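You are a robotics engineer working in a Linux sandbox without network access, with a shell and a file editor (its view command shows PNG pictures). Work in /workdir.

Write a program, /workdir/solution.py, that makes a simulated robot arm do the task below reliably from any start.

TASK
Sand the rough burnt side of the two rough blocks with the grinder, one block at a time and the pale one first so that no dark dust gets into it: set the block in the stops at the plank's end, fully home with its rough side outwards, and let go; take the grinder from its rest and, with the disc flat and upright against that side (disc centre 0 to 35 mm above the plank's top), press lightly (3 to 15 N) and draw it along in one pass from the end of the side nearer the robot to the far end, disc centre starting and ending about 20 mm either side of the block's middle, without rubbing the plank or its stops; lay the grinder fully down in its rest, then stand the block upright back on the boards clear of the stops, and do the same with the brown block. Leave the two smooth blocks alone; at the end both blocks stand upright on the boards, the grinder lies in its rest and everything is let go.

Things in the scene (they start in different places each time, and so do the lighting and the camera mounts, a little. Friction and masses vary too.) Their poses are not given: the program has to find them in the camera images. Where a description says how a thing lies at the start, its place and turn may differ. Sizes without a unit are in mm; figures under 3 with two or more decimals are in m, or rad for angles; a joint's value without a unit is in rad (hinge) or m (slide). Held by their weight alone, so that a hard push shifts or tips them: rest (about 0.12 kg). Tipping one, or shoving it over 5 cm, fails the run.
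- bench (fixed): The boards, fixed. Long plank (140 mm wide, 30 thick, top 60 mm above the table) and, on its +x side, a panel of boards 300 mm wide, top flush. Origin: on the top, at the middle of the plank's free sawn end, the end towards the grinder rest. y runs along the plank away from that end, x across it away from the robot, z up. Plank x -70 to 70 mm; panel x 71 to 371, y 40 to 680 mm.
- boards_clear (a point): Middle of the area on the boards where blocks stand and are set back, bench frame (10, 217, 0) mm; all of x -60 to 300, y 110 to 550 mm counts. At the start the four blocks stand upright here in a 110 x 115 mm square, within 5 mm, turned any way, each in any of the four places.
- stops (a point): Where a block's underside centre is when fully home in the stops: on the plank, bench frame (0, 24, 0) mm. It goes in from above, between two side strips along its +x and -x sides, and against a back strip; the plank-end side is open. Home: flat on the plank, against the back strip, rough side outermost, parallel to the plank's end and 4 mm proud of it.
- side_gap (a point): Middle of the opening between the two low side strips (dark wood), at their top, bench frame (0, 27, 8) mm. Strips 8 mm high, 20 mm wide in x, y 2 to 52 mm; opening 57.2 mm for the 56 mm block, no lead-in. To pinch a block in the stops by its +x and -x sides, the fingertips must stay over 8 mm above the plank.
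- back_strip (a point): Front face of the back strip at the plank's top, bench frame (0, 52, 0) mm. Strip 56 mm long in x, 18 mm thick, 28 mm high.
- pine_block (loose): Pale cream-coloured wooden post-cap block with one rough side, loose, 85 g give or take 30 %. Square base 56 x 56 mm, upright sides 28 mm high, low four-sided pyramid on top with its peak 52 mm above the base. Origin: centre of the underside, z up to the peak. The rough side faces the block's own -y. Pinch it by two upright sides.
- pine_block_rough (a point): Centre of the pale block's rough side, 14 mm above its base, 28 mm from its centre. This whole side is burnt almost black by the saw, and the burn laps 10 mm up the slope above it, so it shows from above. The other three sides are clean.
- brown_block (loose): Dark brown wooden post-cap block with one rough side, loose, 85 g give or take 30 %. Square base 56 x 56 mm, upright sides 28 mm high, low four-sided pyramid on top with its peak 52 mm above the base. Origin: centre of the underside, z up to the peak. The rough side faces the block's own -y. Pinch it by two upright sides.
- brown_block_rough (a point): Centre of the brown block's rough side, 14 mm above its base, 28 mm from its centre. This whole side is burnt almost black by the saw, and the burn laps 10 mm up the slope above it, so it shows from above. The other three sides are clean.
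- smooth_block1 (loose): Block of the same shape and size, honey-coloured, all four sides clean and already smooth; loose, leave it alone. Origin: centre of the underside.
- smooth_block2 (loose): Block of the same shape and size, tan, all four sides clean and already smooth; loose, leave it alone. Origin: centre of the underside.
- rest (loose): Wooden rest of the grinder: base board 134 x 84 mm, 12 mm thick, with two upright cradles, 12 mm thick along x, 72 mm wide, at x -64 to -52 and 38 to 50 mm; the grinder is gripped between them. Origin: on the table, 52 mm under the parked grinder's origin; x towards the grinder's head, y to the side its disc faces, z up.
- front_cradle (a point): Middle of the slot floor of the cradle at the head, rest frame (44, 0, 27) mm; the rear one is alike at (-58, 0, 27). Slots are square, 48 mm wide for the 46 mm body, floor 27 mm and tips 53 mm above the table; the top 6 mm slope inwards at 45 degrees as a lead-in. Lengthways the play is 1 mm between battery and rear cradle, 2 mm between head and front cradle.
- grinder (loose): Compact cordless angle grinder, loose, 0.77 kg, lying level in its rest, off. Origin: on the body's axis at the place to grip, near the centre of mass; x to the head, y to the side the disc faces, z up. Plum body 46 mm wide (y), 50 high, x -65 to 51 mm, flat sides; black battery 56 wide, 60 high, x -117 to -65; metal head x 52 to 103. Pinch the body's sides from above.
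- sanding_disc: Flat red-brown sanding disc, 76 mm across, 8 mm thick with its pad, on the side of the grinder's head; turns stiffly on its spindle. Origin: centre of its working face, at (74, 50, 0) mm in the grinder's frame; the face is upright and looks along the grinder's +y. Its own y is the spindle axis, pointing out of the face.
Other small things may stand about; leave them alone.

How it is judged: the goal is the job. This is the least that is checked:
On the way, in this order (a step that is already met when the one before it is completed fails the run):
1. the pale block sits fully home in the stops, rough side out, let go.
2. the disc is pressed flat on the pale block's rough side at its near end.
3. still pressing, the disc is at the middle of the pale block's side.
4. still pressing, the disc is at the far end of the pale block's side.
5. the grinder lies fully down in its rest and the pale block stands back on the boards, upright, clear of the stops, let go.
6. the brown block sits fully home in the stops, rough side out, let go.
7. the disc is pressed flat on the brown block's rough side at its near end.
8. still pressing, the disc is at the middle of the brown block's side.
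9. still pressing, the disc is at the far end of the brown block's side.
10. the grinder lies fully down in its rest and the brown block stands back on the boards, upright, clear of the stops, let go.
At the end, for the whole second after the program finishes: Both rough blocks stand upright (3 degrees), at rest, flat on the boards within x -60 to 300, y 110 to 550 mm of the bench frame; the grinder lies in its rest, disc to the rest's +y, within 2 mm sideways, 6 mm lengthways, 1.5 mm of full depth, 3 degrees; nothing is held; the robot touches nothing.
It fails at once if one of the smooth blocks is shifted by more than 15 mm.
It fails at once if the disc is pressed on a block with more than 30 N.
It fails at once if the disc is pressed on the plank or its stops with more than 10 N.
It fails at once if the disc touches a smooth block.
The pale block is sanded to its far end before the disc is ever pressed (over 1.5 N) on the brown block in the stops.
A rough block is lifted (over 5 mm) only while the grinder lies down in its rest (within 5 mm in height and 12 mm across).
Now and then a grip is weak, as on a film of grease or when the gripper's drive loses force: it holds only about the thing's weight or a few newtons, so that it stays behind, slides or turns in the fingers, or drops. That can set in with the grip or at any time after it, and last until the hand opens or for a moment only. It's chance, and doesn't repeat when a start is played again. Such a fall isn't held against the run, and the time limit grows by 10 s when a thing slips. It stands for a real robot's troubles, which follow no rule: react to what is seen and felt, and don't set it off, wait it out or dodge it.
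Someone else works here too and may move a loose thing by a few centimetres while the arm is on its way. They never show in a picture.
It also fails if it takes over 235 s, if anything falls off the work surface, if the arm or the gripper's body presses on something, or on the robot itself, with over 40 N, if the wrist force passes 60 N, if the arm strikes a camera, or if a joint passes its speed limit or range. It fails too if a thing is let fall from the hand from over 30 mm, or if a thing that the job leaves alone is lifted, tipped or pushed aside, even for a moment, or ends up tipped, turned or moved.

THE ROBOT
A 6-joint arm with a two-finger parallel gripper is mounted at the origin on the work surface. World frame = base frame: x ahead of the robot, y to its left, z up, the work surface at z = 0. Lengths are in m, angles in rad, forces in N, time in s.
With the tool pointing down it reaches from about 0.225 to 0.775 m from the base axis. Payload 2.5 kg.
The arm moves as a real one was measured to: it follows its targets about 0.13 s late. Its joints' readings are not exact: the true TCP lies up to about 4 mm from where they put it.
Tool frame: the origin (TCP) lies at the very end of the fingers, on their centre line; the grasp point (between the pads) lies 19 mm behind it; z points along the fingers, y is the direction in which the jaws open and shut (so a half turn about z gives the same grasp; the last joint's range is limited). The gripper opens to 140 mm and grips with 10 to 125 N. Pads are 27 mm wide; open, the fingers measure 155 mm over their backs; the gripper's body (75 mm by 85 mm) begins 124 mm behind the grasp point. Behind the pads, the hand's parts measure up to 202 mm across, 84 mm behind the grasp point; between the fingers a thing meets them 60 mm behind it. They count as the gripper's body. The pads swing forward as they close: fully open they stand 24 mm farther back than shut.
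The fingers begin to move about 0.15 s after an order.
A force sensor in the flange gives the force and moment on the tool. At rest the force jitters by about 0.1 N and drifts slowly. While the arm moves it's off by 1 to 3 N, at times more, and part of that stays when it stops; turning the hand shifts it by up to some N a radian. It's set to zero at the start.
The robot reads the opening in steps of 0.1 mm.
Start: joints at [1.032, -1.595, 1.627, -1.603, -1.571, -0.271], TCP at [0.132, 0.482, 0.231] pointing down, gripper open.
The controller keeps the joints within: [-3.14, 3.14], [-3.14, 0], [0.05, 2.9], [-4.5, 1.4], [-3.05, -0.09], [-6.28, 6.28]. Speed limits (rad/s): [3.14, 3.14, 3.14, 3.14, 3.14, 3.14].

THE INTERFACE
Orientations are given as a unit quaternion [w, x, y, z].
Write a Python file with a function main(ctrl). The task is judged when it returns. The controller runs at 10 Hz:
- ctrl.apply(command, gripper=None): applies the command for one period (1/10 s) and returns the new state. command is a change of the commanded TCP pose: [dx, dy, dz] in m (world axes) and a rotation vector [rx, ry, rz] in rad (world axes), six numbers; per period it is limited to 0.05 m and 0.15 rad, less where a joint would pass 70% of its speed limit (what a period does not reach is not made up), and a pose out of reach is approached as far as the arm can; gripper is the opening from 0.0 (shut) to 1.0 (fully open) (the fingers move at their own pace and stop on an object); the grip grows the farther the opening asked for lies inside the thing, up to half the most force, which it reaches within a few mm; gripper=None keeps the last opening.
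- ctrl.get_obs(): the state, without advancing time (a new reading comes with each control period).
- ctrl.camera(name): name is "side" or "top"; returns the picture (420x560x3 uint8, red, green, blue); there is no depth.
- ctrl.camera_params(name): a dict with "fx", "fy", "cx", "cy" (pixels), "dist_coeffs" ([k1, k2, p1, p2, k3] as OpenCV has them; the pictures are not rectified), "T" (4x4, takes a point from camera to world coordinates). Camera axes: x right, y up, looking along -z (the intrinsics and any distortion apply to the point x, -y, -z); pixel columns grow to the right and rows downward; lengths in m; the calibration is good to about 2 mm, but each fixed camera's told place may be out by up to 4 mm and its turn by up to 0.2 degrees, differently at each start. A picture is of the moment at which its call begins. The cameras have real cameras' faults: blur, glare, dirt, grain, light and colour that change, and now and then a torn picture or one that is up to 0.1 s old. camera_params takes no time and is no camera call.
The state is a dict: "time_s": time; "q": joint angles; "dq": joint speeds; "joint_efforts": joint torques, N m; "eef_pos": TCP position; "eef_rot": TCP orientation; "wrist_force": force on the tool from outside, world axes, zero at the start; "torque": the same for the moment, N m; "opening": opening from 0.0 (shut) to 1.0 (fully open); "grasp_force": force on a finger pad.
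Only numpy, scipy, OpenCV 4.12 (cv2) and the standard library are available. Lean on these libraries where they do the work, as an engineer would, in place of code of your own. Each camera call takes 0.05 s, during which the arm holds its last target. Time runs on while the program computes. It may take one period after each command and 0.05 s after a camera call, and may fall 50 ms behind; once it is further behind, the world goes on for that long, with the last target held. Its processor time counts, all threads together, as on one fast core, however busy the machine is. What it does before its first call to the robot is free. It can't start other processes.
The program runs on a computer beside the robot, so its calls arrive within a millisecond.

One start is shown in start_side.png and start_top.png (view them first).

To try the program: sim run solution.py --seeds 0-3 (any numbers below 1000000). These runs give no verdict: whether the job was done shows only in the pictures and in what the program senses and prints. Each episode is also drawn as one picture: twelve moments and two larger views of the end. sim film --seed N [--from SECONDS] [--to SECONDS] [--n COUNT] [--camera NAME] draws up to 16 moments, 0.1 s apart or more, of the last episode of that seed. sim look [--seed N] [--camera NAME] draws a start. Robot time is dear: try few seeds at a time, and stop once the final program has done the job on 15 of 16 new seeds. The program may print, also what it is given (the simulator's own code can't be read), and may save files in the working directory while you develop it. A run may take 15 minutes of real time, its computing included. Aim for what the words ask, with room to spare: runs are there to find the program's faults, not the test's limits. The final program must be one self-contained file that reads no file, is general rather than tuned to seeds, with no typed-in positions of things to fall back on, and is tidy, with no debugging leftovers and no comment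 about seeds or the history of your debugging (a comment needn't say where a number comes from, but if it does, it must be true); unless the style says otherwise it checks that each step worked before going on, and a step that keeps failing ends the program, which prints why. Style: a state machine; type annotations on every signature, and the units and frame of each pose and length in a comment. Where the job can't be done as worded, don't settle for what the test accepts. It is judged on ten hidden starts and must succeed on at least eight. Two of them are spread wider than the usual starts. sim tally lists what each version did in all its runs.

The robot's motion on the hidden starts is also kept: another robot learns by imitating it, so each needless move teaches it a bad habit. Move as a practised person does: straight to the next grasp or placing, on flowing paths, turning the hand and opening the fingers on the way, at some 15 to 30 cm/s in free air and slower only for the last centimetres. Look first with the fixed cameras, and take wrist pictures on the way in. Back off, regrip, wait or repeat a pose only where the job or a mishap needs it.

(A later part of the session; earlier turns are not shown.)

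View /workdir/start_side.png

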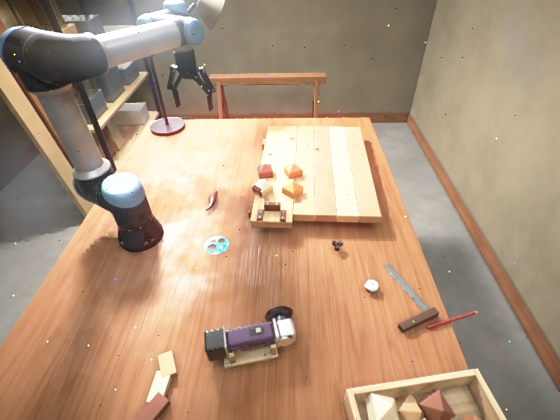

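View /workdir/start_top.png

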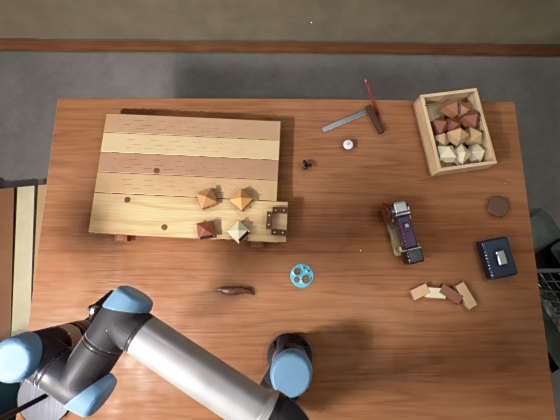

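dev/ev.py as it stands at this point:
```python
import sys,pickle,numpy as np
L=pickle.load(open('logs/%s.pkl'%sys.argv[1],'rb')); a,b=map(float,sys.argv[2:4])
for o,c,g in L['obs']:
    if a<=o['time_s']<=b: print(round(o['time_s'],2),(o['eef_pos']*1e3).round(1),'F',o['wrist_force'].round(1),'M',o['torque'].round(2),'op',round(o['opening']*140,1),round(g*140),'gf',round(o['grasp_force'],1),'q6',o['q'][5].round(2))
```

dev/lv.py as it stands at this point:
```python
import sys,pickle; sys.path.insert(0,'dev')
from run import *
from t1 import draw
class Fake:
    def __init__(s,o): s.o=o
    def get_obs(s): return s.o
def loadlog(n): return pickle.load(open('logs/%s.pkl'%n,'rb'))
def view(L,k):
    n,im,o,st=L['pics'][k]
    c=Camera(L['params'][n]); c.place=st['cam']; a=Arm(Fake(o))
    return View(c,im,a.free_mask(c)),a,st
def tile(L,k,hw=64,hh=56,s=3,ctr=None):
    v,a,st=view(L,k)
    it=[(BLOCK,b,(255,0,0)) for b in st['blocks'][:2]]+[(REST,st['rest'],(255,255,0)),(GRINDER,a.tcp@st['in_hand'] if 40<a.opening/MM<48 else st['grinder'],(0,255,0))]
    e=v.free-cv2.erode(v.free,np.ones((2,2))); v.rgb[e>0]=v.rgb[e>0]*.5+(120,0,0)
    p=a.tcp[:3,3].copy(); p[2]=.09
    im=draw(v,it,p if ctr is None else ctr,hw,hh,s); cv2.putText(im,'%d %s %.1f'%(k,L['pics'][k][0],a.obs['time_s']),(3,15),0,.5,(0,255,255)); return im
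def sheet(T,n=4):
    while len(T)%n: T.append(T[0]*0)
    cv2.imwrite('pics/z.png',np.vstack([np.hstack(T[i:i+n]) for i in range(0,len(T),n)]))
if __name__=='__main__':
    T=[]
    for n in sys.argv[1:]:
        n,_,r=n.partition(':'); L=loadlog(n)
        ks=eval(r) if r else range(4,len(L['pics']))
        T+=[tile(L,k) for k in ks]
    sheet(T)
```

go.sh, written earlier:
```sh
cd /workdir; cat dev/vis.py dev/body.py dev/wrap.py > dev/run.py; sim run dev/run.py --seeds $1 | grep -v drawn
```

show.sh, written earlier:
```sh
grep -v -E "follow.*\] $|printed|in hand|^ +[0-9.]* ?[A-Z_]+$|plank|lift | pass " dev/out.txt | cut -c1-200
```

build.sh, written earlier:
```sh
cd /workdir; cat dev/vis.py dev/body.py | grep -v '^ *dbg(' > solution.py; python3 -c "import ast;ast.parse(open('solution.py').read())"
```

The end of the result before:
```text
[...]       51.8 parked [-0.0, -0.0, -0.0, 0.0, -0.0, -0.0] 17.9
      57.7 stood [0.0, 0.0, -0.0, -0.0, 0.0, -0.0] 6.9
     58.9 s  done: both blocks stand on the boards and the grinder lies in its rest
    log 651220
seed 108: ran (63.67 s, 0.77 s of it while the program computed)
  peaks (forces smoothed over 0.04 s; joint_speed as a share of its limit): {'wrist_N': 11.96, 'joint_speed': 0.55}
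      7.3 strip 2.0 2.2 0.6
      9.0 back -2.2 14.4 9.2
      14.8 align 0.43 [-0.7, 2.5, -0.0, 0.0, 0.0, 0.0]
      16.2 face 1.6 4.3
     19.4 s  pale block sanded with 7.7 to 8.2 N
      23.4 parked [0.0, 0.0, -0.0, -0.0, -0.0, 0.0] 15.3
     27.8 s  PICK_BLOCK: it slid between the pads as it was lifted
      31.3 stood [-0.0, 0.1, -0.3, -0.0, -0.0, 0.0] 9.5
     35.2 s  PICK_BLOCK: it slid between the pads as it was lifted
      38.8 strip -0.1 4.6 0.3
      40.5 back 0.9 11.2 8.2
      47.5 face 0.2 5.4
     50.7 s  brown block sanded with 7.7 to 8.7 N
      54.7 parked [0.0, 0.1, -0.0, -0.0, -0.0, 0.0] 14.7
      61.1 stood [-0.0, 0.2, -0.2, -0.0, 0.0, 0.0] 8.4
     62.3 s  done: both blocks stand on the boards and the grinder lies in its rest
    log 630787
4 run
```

```bash
cd /workdir; grep -m2 plank dev/out.txt; grep -m3 burn dev/out.txt; p(){ python3 dev/ev.py $1 $2 $3 | awk '{printf "%s:", $1; for(i=1;i<=NF;i++){if($i=="op")printf "%s/", $(i+1); if($i=="gf")printf "%s  ", $(i+1)}} END{print "\n"}'; }; p 073593 4.6 6.2; p 458242 13.2 14.7; p 458242 28.6 30.1; p 630787 26.4 27.8; p 630787 33.8 35.2; python3 dev/ev.py 073593 10.6 13.5; python3 dev/lv.py "073593:[k for k,p in enumerate(L['pics']) if 49<p[2]['time_s']<54]"
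```

View /workdir/pics/z.png

```text
      13.4 plank [0.6, -0.3, -1.7, 0.1, 0.1, 0.0] 1.8 0.1
      22.2 plank [0.6, -0.5, -0.2, -0.9, 0.1, 0.0] -3.0 -0.12
     burn pale [ 0.21  0.01  0.48 -0.01]
     burn brown [0.03 0.   0.   0.13]
      52.8 burn brown [ 0.1  -0.    0.    0.08]
4.6:80.0/0.0  4.7:80.0/0.0  4.8:70.1/0.0  4.9:52.8/64.7  5.0:52.8/65.0  5.1:52.8/64.4  5.2:55.2/19.7  5.3:55.6/5.6  5.4:55.7/5.5  5.5:55.7/5.4  5.6:55.7/5.4  5.7:55.7/5.4  5.8:55.7/5.4  5.9:55.7/5.4  6.0:65.7/0.0  6.1:79.9/0.0  6.2:80.0/0.0  

13.26:76.0/0.0  13.36:76.0/0.0  13.46:66.1/0.0  13.56:44.8/62.8  13.66:44.8/63.8  13.76:44.8/63.3  13.86:45.5/26.7  13.96:45.5/23.9  14.06:45.5/25.5  14.16:45.5/24.7  14.26:45.5/24.7  14.36:45.6/24.7  14.46:45.6/24.7  14.56:55.5/0.0  14.66:75.6/0.0  

28.65:80.0/0.0  28.75:80.0/0.0  28.85:80.0/0.0  28.95:70.1/0.0  29.05:52.9/63.6  29.15:52.9/63.7  29.25:52.9/63.1  29.35:55.6/7.4  29.45:55.6/5.9  29.55:55.7/5.8  29.65:55.7/5.8  29.75:55.7/5.8  29.85:55.7/5.8  29.95:55.7/5.8  30.05:65.7/0.0  

26.46:80.0/0.0  26.56:70.1/0.0  26.66:52.9/63.0  26.76:52.9/63.1  26.86:52.9/62.6  26.96:55.3/14.2  27.06:55.3/13.3  27.16:55.3/13.3  27.26:55.3/13.3  27.36:55.3/13.3  27.46:55.3/13.3  27.56:55.4/13.1  27.66:65.3/0.0  27.76:79.9/0.0  

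33.81:80.0/0.0  33.91:80.0/0.0  34.01:80.0/0.0  34.11:80.0/0.0  34.21:70.1/0.0  34.31:52.9/65.0  34.41:52.9/64.7  34.51:54.5/30.5  34.61:55.9/3.8  34.71:55.9/3.4  34.81:55.9/3.4  34.91:55.9/3.4  35.01:55.9/3.4  35.11:65.8/0.0  

10.6 [566.6 -69.7  82.2] F [-4.2 -0.1 -0.9] M [ 0.   -0.18 -0.06] op 54.8 42 gf 22.8 q6 -5.11
10.7 [567.7 -69.6  82.2] F [-3.9  0.3 -1. ] M [ 0.03 -0.2  -0.06] op 54.8 42 gf 22.8 q6 -5.11
10.8 [568.7 -69.5  82.2] F [-5.2  0.3 -1.4] M [ 0.02 -0.16 -0.08] op 54.8 42 gf 22.8 q6 -5.11
10.9 [569.8 -69.4  82.2] F [-3.7 -0.1 -0.8] M [-0.01 -0.21 -0.05] op 54.8 42 gf 22.8 q6 -5.11
11.0 [570.8 -69.3  82.2] F [-4.5 -0.  -1. ] M [ 0.01 -0.17 -0.07] op 54.8 42 gf 22.8 q6 -5.11
11.1 [571.9 -69.3  82.1] F [-4.3 -0.3 -0.9] M [ 0.   -0.19 -0.07] op 54.8 42 gf 22.8 q6 -5.1
11.2 [572.9 -69.1  82.2] F [-4.5  0.1 -0.9] M [ 0.01 -0.17 -0.07] op 54.8 42 gf 22.8 q6 -5.1
11.3 [574.  -69.1  82.2] F [-4.  -0.1 -0.6] M [ 0.   -0.17 -0.06] op 54.8 42 gf 22.8 q6 -5.1
11.4 [574.8 -69.1  82.2] F [-8.2  0.1  1.1] M [-0.14  1.2   0.  ] op 54.9 42 gf 22.7 q6 -5.1
11.5 [575.  -69.1  82. ] F [-10.4  -0.5   2.1] M [-0.19  2.06  0.03] op 54.9 42 gf 22.7 q6 -5.1
11.6 [574.7 -69.1  81.7] F [-7.2 -0.4 -0.2] M [-0.2   0.83  0.  ] op 54.9 42 gf 22.6 q6 -5.1
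11.7 [574.5 -69.   81.2] F [-5.7 -0.3 -0.5] M [-0.09  0.44 -0.02] op 54.9 42 gf 22.6 q6 -5.11
11.8 [574.2 -68.8  80.4] F [-5.1 -0.7  0.4] M [-0.08  0.32 -0.01] op 54.9 42 gf 22.6 q6 -5.11
11.9 [573.9 -68.6  79.3] F [-4.2 -0.6 -0.7] M [-0.05  0.16 -0.03] op 54.9 42 gf 22.6 q6 -5.12
12.0 [573.6 -68.3  78.2] F [-2.9 -0.6 -1.2] M [-0.01 -0.01 -0.03] op 54.9 42 gf 22.5 q6 -5.12
12.1 [573.2 -68.1  77. ] F [-3.3  0.4 -1.2] M [ 0.01  0.04 -0.06] op 54.9 42 gf 22.5 q6 -5.13
12.2 [572.9 -67.6  76.1] F [-3.4  0.4 -0.4] M [-0.03  0.08 -0.04] op 54.9 42 gf 22.5 q6 -5.13
12.3 [572.6 -66.9  75.4] F [-4.  -0.1 -1.1] M [-0.03  0.11 -0.05] op 54.9 42 gf 22.5 q6 -5.13
12.4 [572.4 -65.8  75.1] F [-3.4  0.3 -1. ] M [ 0.    0.12 -0.05] op 54.9 42 gf 22.5 q6 -5.13
12.5 [572.2 -64.5  74.9] F [-3.4  0.6 -1. ] M [-0.01  0.12 -0.06] op 54.9 42 gf 22.5 q6 -5.13
12.6 [572.2 -63.2  74.9] F [-3.5 -2.2 -1.2] M [-0.59  0.07  0.01] op 54.9 42 gf 22.6 q6 -5.13
12.7 [572.1 -62.1  75. ] F [-3.8 -2.  -1.6] M [-0.53  0.08  0.01] op 54.9 42 gf 22.4 q6 -5.13
12.8 [572.1 -60.7  75. ] F [-3.5 -2.4 -1.6] M [-0.53  0.06  0.  ] op 54.9 42 gf 22.2 q6 -5.13
12.9 [571.9 -59.3  74.9] F [-3.7 -2.4 -0.6] M [-0.52  0.08  0.01] op 54.9 42 gf 22.0 q6 -5.12
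13.0 [571.8 -57.9  74.9] F [-3.1 -1.7 -1.2] M [-0.51  0.06 -0.  ] op 54.9 42 gf 21.8 q6 -5.12
13.1 [572.  -57.1  75.3] F [-1.8 -7.7  0.8] M [-2.58 -0.41  0.11] op 52.8 42 gf 63.2 q6 -5.12
13.2 [572.  -57.   75.4] F [ -2.4 -10.   -0.5] M [-3.42 -0.34  0.16] op 52.8 42 gf 63.2 q6 -5.12
13.3 [572.  -57.3  75.3] F [-4.1 -4.4  1.5] M [-1.36  0.22  0.05] op 52.8 42 gf 63.3 q6 -5.12
13.4 [572.1 -57.4  75.2] F [-5.6 -2.2  5. ] M [-0.67  0.59  0.03] op 52.8 42 gf 63.6 q6 -5.12
13.5 [572.2 -57.4  75.3] F [-3.4 -2.  -1.1] M [-0.71 -0.12 -0.02] op 52.8 42 gf 63.1 q6 -5.12
```

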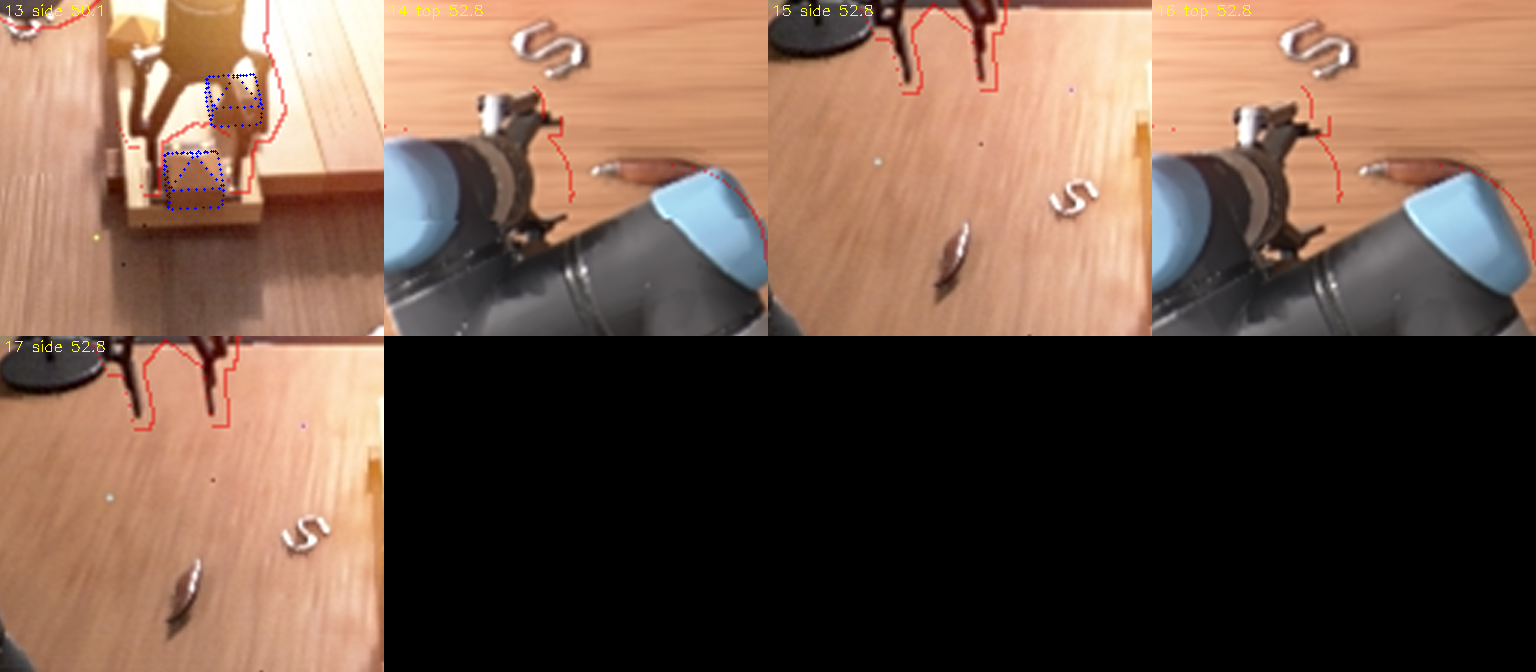

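```bash
cd /workdir && cat dev/vis.py
```

```bash
cd /workdir && sed -n 1,420p dev/body.py
```

```bash
cd /workdir && sed -n '421,$p' dev/body.py; cat dev/build.sh dev/go.sh dev/show.sh dev/lv.py
```

```text
"""Sand the burnt side of the pale block, then of the brown one, with the grinder.

Things are found by fitting their edges to both cameras' pictures; the last millimetres are found by touch.
A pose is a 4x4 matrix that takes points from a thing's own frame to the frame named with it. The world frame is
the robot's base frame. Lengths are in m, angles in rad and forces in N, unless a comment says mm or degrees.
"""
from __future__ import annotations

import itertools
from collections import deque
from dataclasses import dataclass
from enum import Enum, auto
from typing import Any, Callable, Sequence

import cv2
import numpy as np
from scipy.spatial import ConvexHull
from scipy.spatial.transform import Rotation

cv2.setNumThreads(1)

Array = np.ndarray
MM = 1e-3
DEG = np.pi / 180

BOARDS_Z = 60 * MM  # m, world: top of the boards
PARKED_Z = 52 * MM  # m, world: origin of the grinder in its rest


# ------------------------------------------------------------------ poses

def pose(x: float = 0.0, y: float = 0.0, z: float = 0.0, yaw: float = 0.0) -> Array:
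    """Level pose from a position (m) and a turn about z (rad), both in the parent frame."""
    c, s = np.cos(yaw), np.sin(yaw)
    return np.array([[c, -s, 0, x], [s, c, 0, y], [0, 0, 1, z], [0, 0, 0, 1.0]])


def turn(rotvec: Sequence[float]) -> Array:
    """Pure rotation from a rotation vector (rad)."""
    out = np.eye(4)
    out[:3, :3] = Rotation.from_rotvec(rotvec).as_matrix()
    return out


def nudged(base: Array, step: Array) -> Array:
    """The pose shifted by step[:3] (m) and turned about its origin by step[3:] (rad), world axes."""
    out = turn(step[3:]) @ base
    out[:3, 3] = base[:3, 3] + step[:3]
    return out


def offset(start: Array, end: Array) -> Array:
    """The step (m and rad, world axes) that nudges one pose into another."""
    rotvec = Rotation.from_matrix(end[:3, :3] @ start[:3, :3].T).as_rotvec()
    return np.r_[end[:3, 3] - start[:3, 3], rotvec]


def carry(frame: Array, points: Array) -> Array:
    """Points (m) given in a frame, expressed in that frame's parent."""
    return points @ frame[:3, :3].T + frame[:3, 3]


def apart(first: Array, second: Array) -> float:
    """Distance (m) between two poses' origins."""
    return float(np.linalg.norm(first[:3, 3] - second[:3, 3]))


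def skew(first: Array, second: Array) -> float:
    """Angle (rad) between two poses' orientations."""
    return float(np.linalg.norm(offset(first, second)[3:]))


def tilt(place: Array) -> float:
    """Angle (rad) of a world pose's z axis from straight up."""
    return float(np.arccos(np.clip(place[2, 2], -1, 1)))


def raised(place: Array, height: float) -> Array:
    """A world pose moved straight up by a height (m)."""
    return pose(z=height) @ place


def moved_to(place: Array, point: Array) -> Array:
    """A world pose with its origin moved over a point (m, world), at the height it had."""
    return pose(*(point[:2] - place[:2, 3])) @ place


def yaw_of(frame: Array) -> float:
    """Heading (rad) of a frame's x axis in its parent."""
    return float(np.arctan2(frame[1, 0], frame[0, 0]))


def wrap(angle: float, period: float = 2 * np.pi) -> float:
    """The angle (rad) brought within half a period of zero."""
    return (angle + period / 2) % period - period / 2


# ------------------------------------------------------------------ shapes

def box(x: Sequence[float], y: Sequence[float], z: Sequence[float]) -> Array:
    """Corners of a box from its three ranges."""
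    return np.array(list(itertools.product(x, y, z)), float)


def rounded_bar(x: Sequence[float], half_y: float, half_z: float, radius: float) -> Array:
    """Corners of a bar along x whose four long edges are rounded."""
    arc = np.array([0, 0.4, np.pi / 2 - 0.4, np.pi / 2])
    return np.array([(end, sy * (half_y - radius + radius * np.cos(a)), sz * (half_z - radius + radius * np.sin(a)))
                     for end in x for sy in (-1, 1) for sz in (-1, 1) for a in arc])


def wheel(x: float, y: Sequence[float], radius: float) -> Array:
    """Corners of a disc whose axis runs along y."""
    rim = np.linspace(0, 2 * np.pi, 20, endpoint=False)
    return np.array([(x + radius * np.cos(a), face, radius * np.sin(a)) for face in y for a in rim])


class Shape:
    """Convex solids with points sampled along their edges; kept in m, in the thing's own frame."""

    def __init__(self, solids: Sequence[Array], spacing: float,
                 keep: Callable[[Array], Array] | None = None) -> None:
        """Solids' corners, the spacing of the samples and the points that `keep` picks from are in mm."""
        self.corners = np.vstack(solids) * MM
        self.planes = []
        rows = []
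        for corners in solids:
            hull = ConvexHull(corners)
            self.planes.append(np.unique(hull.equations.round(6), axis=0) * [1, 1, 1, MM])
            for face, neighbours in enumerate(hull.neighbors):
                for k, other in enumerate(neighbours):
                    normals = hull.equations[[face, other], :3]
                    if other < face or normals[0] @ normals[1] > 0.9999:
                        continue
                    a, b = corners[np.delete(hull.simplices[face], k)]
                    length = np.linalg.norm(b - a)
                    count = round(length / spacing)
                    rows += [np.r_[a + (b - a) * (i + 0.5) / count, (b - a) / length, normals.ravel()]
                             for i in range(count)]
        table = np.array(rows)
        if keep is not None:
            table = table[keep(table[:, :3])]
        self.points, self.tangents = table[:, :3] * MM, table[:, 3:6]
        self.normals = table[:, 6:].reshape(-1, 2, 3)
        self.sharp = np.sum(self.normals[:, 0] * self.normals[:, 1], axis=1) < np.cos(40 * DEG)

    def hides(self, points: Array, eye: Array) -> Array:
        """Which points the solids hide from the eye (all in m, own frame)."""
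        rays = eye - points
        rays /= np.linalg.norm(rays, axis=1, keepdims=True)
        hidden = np.zeros(len(points), bool)
        for planes in self.planes:
            rate = rays @ planes[:, :3].T + 1e-12
            crossing = -(points @ planes[:, :3].T + planes[:, 3] + 0.2 * MM) / rate
            enter = np.where(rate < 0, crossing, 0.0).max(axis=1)
            hidden |= enter < np.where(rate > 0, crossing, np.inf).min(axis=1)
        return hidden

    def gap(self, place: Array, points: Array) -> float:
        """Least distance (m) from points (m, world) to the solids at a world pose; negative inside."""
        own = carry(np.linalg.inv(place), points)
        return min(float((own @ planes[:, :3].T + planes[:, 3]).max(axis=1).min()) for planes in self.planes)

    def set_on(self, place: Array, height: float) -> Array:
        """A world pose moved up or down until the lowest corner is at a height (m, world)."""
        return raised(place, height - carry(place, self.corners)[:, 2].min())

    def edges(self, place: Array, eye: Array) -> tuple[Array, Array]:
        """Points (m, world) and directions of the creases and outlines seen from the eye (m, world)."""
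        own_eye = carry(np.linalg.inv(place), eye)
        facing = np.einsum("ijk,ik->ij", self.normals, own_eye - self.points) > 0
        seen = np.flatnonzero(np.where(self.sharp, facing.any(axis=1), facing[:, 0] != facing[:, 1]))
        seen = seen[~self.hides(self.points[seen], own_eye)]
        return carry(place, self.points[seen]), self.tangents[seen] @ place[:3, :3].T


# Solids in mm, each in its thing's own frame.
BENCH_SOLIDS = [box((-70, 70), (0, 680), (-30, 0)), box((70, 371), (40, 680), (-30, 0)),
                box((-48.6, -28.6), (2, 52), (0, 8)), box((28.6, 48.6), (2, 52), (0, 8)),
                box((-28, 28), (52, 70), (0, 28))]
BENCH = Shape(BENCH_SOLIDS, 8, lambda p: (p[:, 1] < 600) & (p[:, 2] > -1))
PLANK_END = Shape(BENCH_SOLIDS, 12, lambda p: (p[:, 1] < 95) & (p[:, 0] < 120) & (p[:, 2] > -1))
BLOCK = Shape([np.vstack([box((-28, 28), (-28, 28), (0, 28)), [(0, 0, 52)]])], 8)
# The rest is modelled in the frame of the grinder that lies in it.
GRINDER_SOLIDS = [rounded_bar((-65, 52), 23, 25, 4), rounded_bar((-117, -71), 28, 30, 4),
                  box((-71, -65), (-28, 28), (-30, 30)), box((52, 60), (-25, 25), (-27, 27)),
                  rounded_bar((64, 99), 23, 25, 4), box((8, 22), (-6, 6), (25, 30)), wheel(74, (42, 50), 38)]
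REST_SOLIDS = [box((-79, 55), (-42, 42), (-52, -40))] + [
    box(x, y, (-40, top)) for x in ((-64, -52), (38, 50))
    for y, top in (((-36, -24), -1), ((-24, 24), -25), ((24, 36), -1))]
GRINDER = Shape(GRINDER_SOLIDS, 9)
REST = Shape(REST_SOLIDS, 8)
PARKED = Shape(GRINDER_SOLIDS + REST_SOLIDS, 9)


# ------------------------------------------------------------------ vision

class Camera:
    """A fixed camera, as the pinhole that its undistorted pictures obey."""

    def __init__(self, params: dict[str, Any]) -> None:
        self.matrix = np.array([[params["fx"], 0, params["cx"]], [0, params["fy"], params["cy"]], [0, 0, 1]])
        self.place = np.array(params["T"]) @ np.diag([1.0, -1, -1, 1])  # world pose, OpenCV's camera axes
        self.maps = cv2.initUndistortRectifyMap(self.matrix, np.array(params["dist_coeffs"]), None,
                                                self.matrix, (560, 420), cv2.CV_32FC1)

    @property
    def eye(self) -> Array:
        """Centre of projection (m, world)."""
        return self.place[:3, 3]

    def project(self, points: Array) -> Array:
        """Pixels of points (m, world)."""
        rays = (points - self.eye) @ self.place[:3, :3] @ self.matrix.T
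        return rays[..., :2] / rays[..., 2:]

    def across(self, points: Array, tangents: Array) -> tuple[Array, Array]:
        """Pixels of edge points (m, world) and the unit normals of their edges in the picture."""
        pixels = self.project(points)
        along = self.project(points + MM * tangents) - pixels
        along /= np.linalg.norm(along, axis=1, keepdims=True) + 1e-9
        return pixels, along[:, ::-1] * [-1, 1]


def sample(image: Array, pixels: Array) -> Array:
    """Interpolated values of an image at an (n, m, 2) array of pixels."""
    return cv2.remap(image, pixels.astype(np.float32), None, cv2.INTER_LINEAR)


class View:
    """One undistorted picture, with its edge directions and a mask of what the arm leaves free."""

    def __init__(self, camera: Camera, picture: Array, free: Array) -> None:
        self.camera, self.free = camera, free
        self.rgb = cv2.remap(picture.astype(np.float32), *camera.maps, cv2.INTER_CUBIC)
        mix = np.array([[0.33, 0.33, 0.33], [0.8, -0.8, 0], [0.35, 0.35, -0.7]], np.float32)
        tones = cv2.GaussianBlur(cv2.transform(self.rgb, mix), (3, 3), 0.45)
        self.dx, self.dy = (cv2.Scharr(tones, cv2.CV_32F, i, 1 - i, scale=1 / 32) for i in (1, 0))
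        add = np.ones((1, 3), np.float32)
        xx, yy, xy = (cv2.transform(p, add) for p in (self.dx * self.dx, self.dy * self.dy, self.dx * self.dy))
        self.floor = 9.0 + 2 * float(np.median((xx + yy)[::5, ::5]))  # squared gradient of grain and noise
        weight = free / (xx + yy + self.floor)
        doubled = cv2.resize(cv2.merge([(xx - yy) * weight, 2 * xy * weight]), None, fx=2, fy=2)
        self.directions = doubled.view(np.complex64)[..., 0]  # strength * exp(2i * angle), twice the size

    def agreement(self, shape: Shape, place: Array, shifts: Array) -> tuple[Array, int]:
        """Summed agreement of edge directions for each shift (m, world) of a pose, and the edge count."""
        pixels, normals = self.camera.across(*shape.edges(place, self.camera.eye))
        moves = self.camera.project(place[:3, 3] + shifts) - self.camera.project(place[:3, 3])
        stride = [1, self.directions.shape[1]]
        index = (np.rint(2 * moves).astype(int) @ stride)[:, None] + np.rint(2 * pixels + 0.5).astype(int) @ stride
        wanted = ((normals[:, 0] - 1j * normals[:, 1]) ** 2).astype(np.complex64)
        return (self.directions.take(index, mode="clip") @ wanted).real, len(pixels)

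    def edge_errors(self, shape: Shape, place: Array, reach: float) -> tuple[Array, Array, Array, Array]:
        """Edge points (m, world), their normals, distances (px) to the edges in the picture, and weights."""
        points, tangents = shape.edges(place, self.camera.eye)
        pixels, normals = self.camera.across(points, tangents)
        steps = np.linspace(-2 * reach, 2 * reach, 17)
        probes = pixels[:, None] + steps[:, None] * normals[:, None]
        slope = sample(self.dx, probes) * normals[:, :1, None] + sample(self.dy, probes) * normals[:, 1:, None]
        power = np.sum(slope ** 2, axis=2)
        height = np.sqrt(power)
        left, middle, right = height[:, :-2], height[:, 1:-1], height[:, 2:]
        merit = (middle >= left) * (middle > right) * np.sqrt(middle) * np.exp(-0.5 * (steps[1:-1] / reach) ** 2)
        best = np.arange(len(points)), merit.argmax(axis=1)
        left, middle, right = left[best], middle[best], right[best]
        fraction = np.clip(0.5 * (right - left) / (2 * middle - left - right + 1e-6), -0.5, 0.5)
        errors = steps[best[1] + 1] + fraction * (steps[1] - steps[0])
        weights = (merit[best] > 0) * middle ** 2 / (middle ** 2 + 3 * self.floor)
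        return points, normals, errors, weights * sample(self.free, pixels[None])[0]


def freedom(shift: Sequence[float], rotation: Sequence[float], axes: Array = np.eye(4)) -> Array:
    """How far a fit may shift (mm) and turn (rad) along the axes of a world pose, as columns of world steps."""
    return np.kron(np.eye(2), axes[:3, :3]) * np.r_[np.multiply(shift, MM), rotation]


LEVEL = freedom((20, 20, 0), (0, 0, 0.3))
SHIFT = freedom((20, 20, 0), (0, 0, 0))
LOOSE = freedom((20, 20, 20), (0.3, 0.3, 0.3))


def score(views: Sequence[View], shape: Shape, place: Array, shifts: Array = np.zeros((1, 3))) -> Array:
    """Share of a shape's edges that the pictures show, for each shift (m, world) of its pose."""
    sums, counts = zip(*(view.agreement(shape, place, shifts) for view in views))
    return sum(sums) / sum(counts)


def refine(views: Sequence[View], shape: Shape, place: Array, give: Array = LEVEL) -> Array:
    """World pose fitted to the edges, by Gauss-Newton steps on the axes that may give."""
    for reach in (1.6, 1.2, 0.9, 0.8):
        normal, gradient = np.eye(6), np.zeros(6)
        for view in views:
            points, normals, errors, weights = view.edge_errors(shape, place, reach)
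            moved = view.camera.project(points[:, None] + MM * np.eye(3)) - view.camera.project(points)[:, None]
            by_shift = np.einsum("ijk,ik->ij", moved, normals) / MM
            jacobian = np.hstack([by_shift, np.cross(points - place[:3, 3], by_shift)]) @ give
            weights = weights / (1 + (errors / (0.7 * reach)) ** 2)
            normal += jacobian.T @ (weights[:, None] * jacobian)
            gradient += jacobian.T @ (weights * errors)
        place = nudged(place, give @ np.linalg.solve(normal, gradient))
    return place


def spun(place: Array, angles: Array) -> list[Array]:
    """A world pose turned about the vertical by each of the angles (degrees)."""
    return [nudged(place, np.r_[np.zeros(5), angle * DEG]) for angle in angles]


def settle(views: Sequence[View], shape: Shape, place: Array, give: Array = LEVEL) -> Array:
    """The best converged world pose from several headings around a rough fit."""
    fits = [refine(views, shape, refine(views, shape, start, give), give) for start in spun(place, (0, -4, 4))]
    return max(fits, key=lambda fit: score(views, shape, fit)[0])


def search(views: Sequence[View], shape: Shape, groups: Sequence[Sequence[Array]], half: float, count: int,
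           give: Array = LEVEL, plane: Array = np.eye(3)[:2]) -> list[tuple[float, Array]]:
    """Scores and world poses of the best distinct fits, best first.

    Each group holds guesses that share a place; they are tried within +-half (m) along the plane's two axes.
    """
    step = 4 * MM
    ticks = np.arange(-half, half + step / 2, step)
    shifts = np.array(list(itertools.product(ticks, ticks))) @ plane
    peaks = []
    for guesses in groups:
        scores = np.array([score(views, shape, guess, shifts) for guess in guesses])
        best = scores.max(axis=0).reshape(len(ticks), -1)
        peaks += [(best.flat[i], guesses[scores[:, i].argmax()], shifts[i])
                  for i in np.flatnonzero(best == cv2.dilate(best, np.ones((5, 5))))]
    starts: list[Array] = []
    for _, guess, shift in sorted(peaks, key=lambda peak: -peak[0]):
        start = nudged(guess, np.r_[shift, np.zeros(3)])
        if all(apart(start, other) > 2.5 * step for other in starts):
            starts.append(start)
            if len(starts) == count:
                break
    fits = [refine(views, shape, start, give) for start in starts]
    return sorted(((float(score(views, shape, fit)[0]), fit) for fit in fits), key=lambda fit: -fit[0])


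def in_sight(views: Sequence[View], shape: Shape, place: Array) -> float:
    """Share of a shape's edges at a world pose that the arm does not cover."""
    pixels = [view.camera.project(shape.edges(place, view.camera.eye)[0]) for view in views]
    return float(np.hstack([sample(view.free, p[None])[0] for view, p in zip(views, pixels)]).mean())


def support(views: Sequence[View], shape: Shape, place: Array) -> float:
    """Best score within 2 mm of a world pose."""
    return float(score(views, shape, place, box((-2, 0, 2), (-2, 0, 2), (0,)) * MM).max())


def slope_colour(view: View, place: Array, out: float) -> tuple[Array, float]:
    """Colour of a line across a block's -y slope, `out` mm from its axis, and how well (0 to 1) it is seen."""
    points = carry(place, box(np.linspace(-0.6, 0.6, 9) * min(out, 28), (-out,), (52 - out * 24 / 28,)) * MM)
    pixels = view.camera.project(points)[None]
    ray = view.camera.eye - points[4]
    facing = place[:3, :3] @ [0, -0.65, 0.76] @ ray / np.linalg.norm(ray)
    seen = np.clip(2.5 * (facing - 0.15), 0, 1) * sample(view.free, pixels).mean()
    return np.median(sample(view.rgb, pixels)[0], axis=0).clip(1), seen


def sides(place: Array) -> list[Array]:
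    """The four world poses that give a block the same outline."""
    return [place @ pose(yaw=k * np.pi / 2) for k in range(4)]


def tint(views: Sequence[View], place: Array) -> Array:
    """Log colour of a block's clean wood, averaged over the views."""
    means = []
    for view in views:
        colours, seen = zip(*(slope_colour(view, side, 13) for side in sides(place)))
        means.append(np.average(colours, axis=0, weights=np.add(seen, 1e-6)))
    return np.log(means).mean(axis=0)


def burn(views: Sequence[View], place: Array) -> float:
    """How much darker the foot of a block's -y slope is than the wood above it."""
    total = 0.0
    for view in views:
        (clean, clean_seen), (band, band_seen) = slope_colour(view, place, 13), slope_colour(view, place, 24)
        contrast = clean[0] / band[0]
        if carry(np.linalg.inv(place), view.camera.eye)[1] > 0:
            # Seen from behind, the band is a thin dark line between the slope and the ground beyond.
            line = min(slope_colour(view, place, out)[0][0] for out in (26, 28, 30))
            contrast = max(contrast, min(clean[0], slope_colour(view, place, 42)[0][0]) / line)
        total += min(band_seen, clean_seen) * np.log(contrast)
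    return total
```

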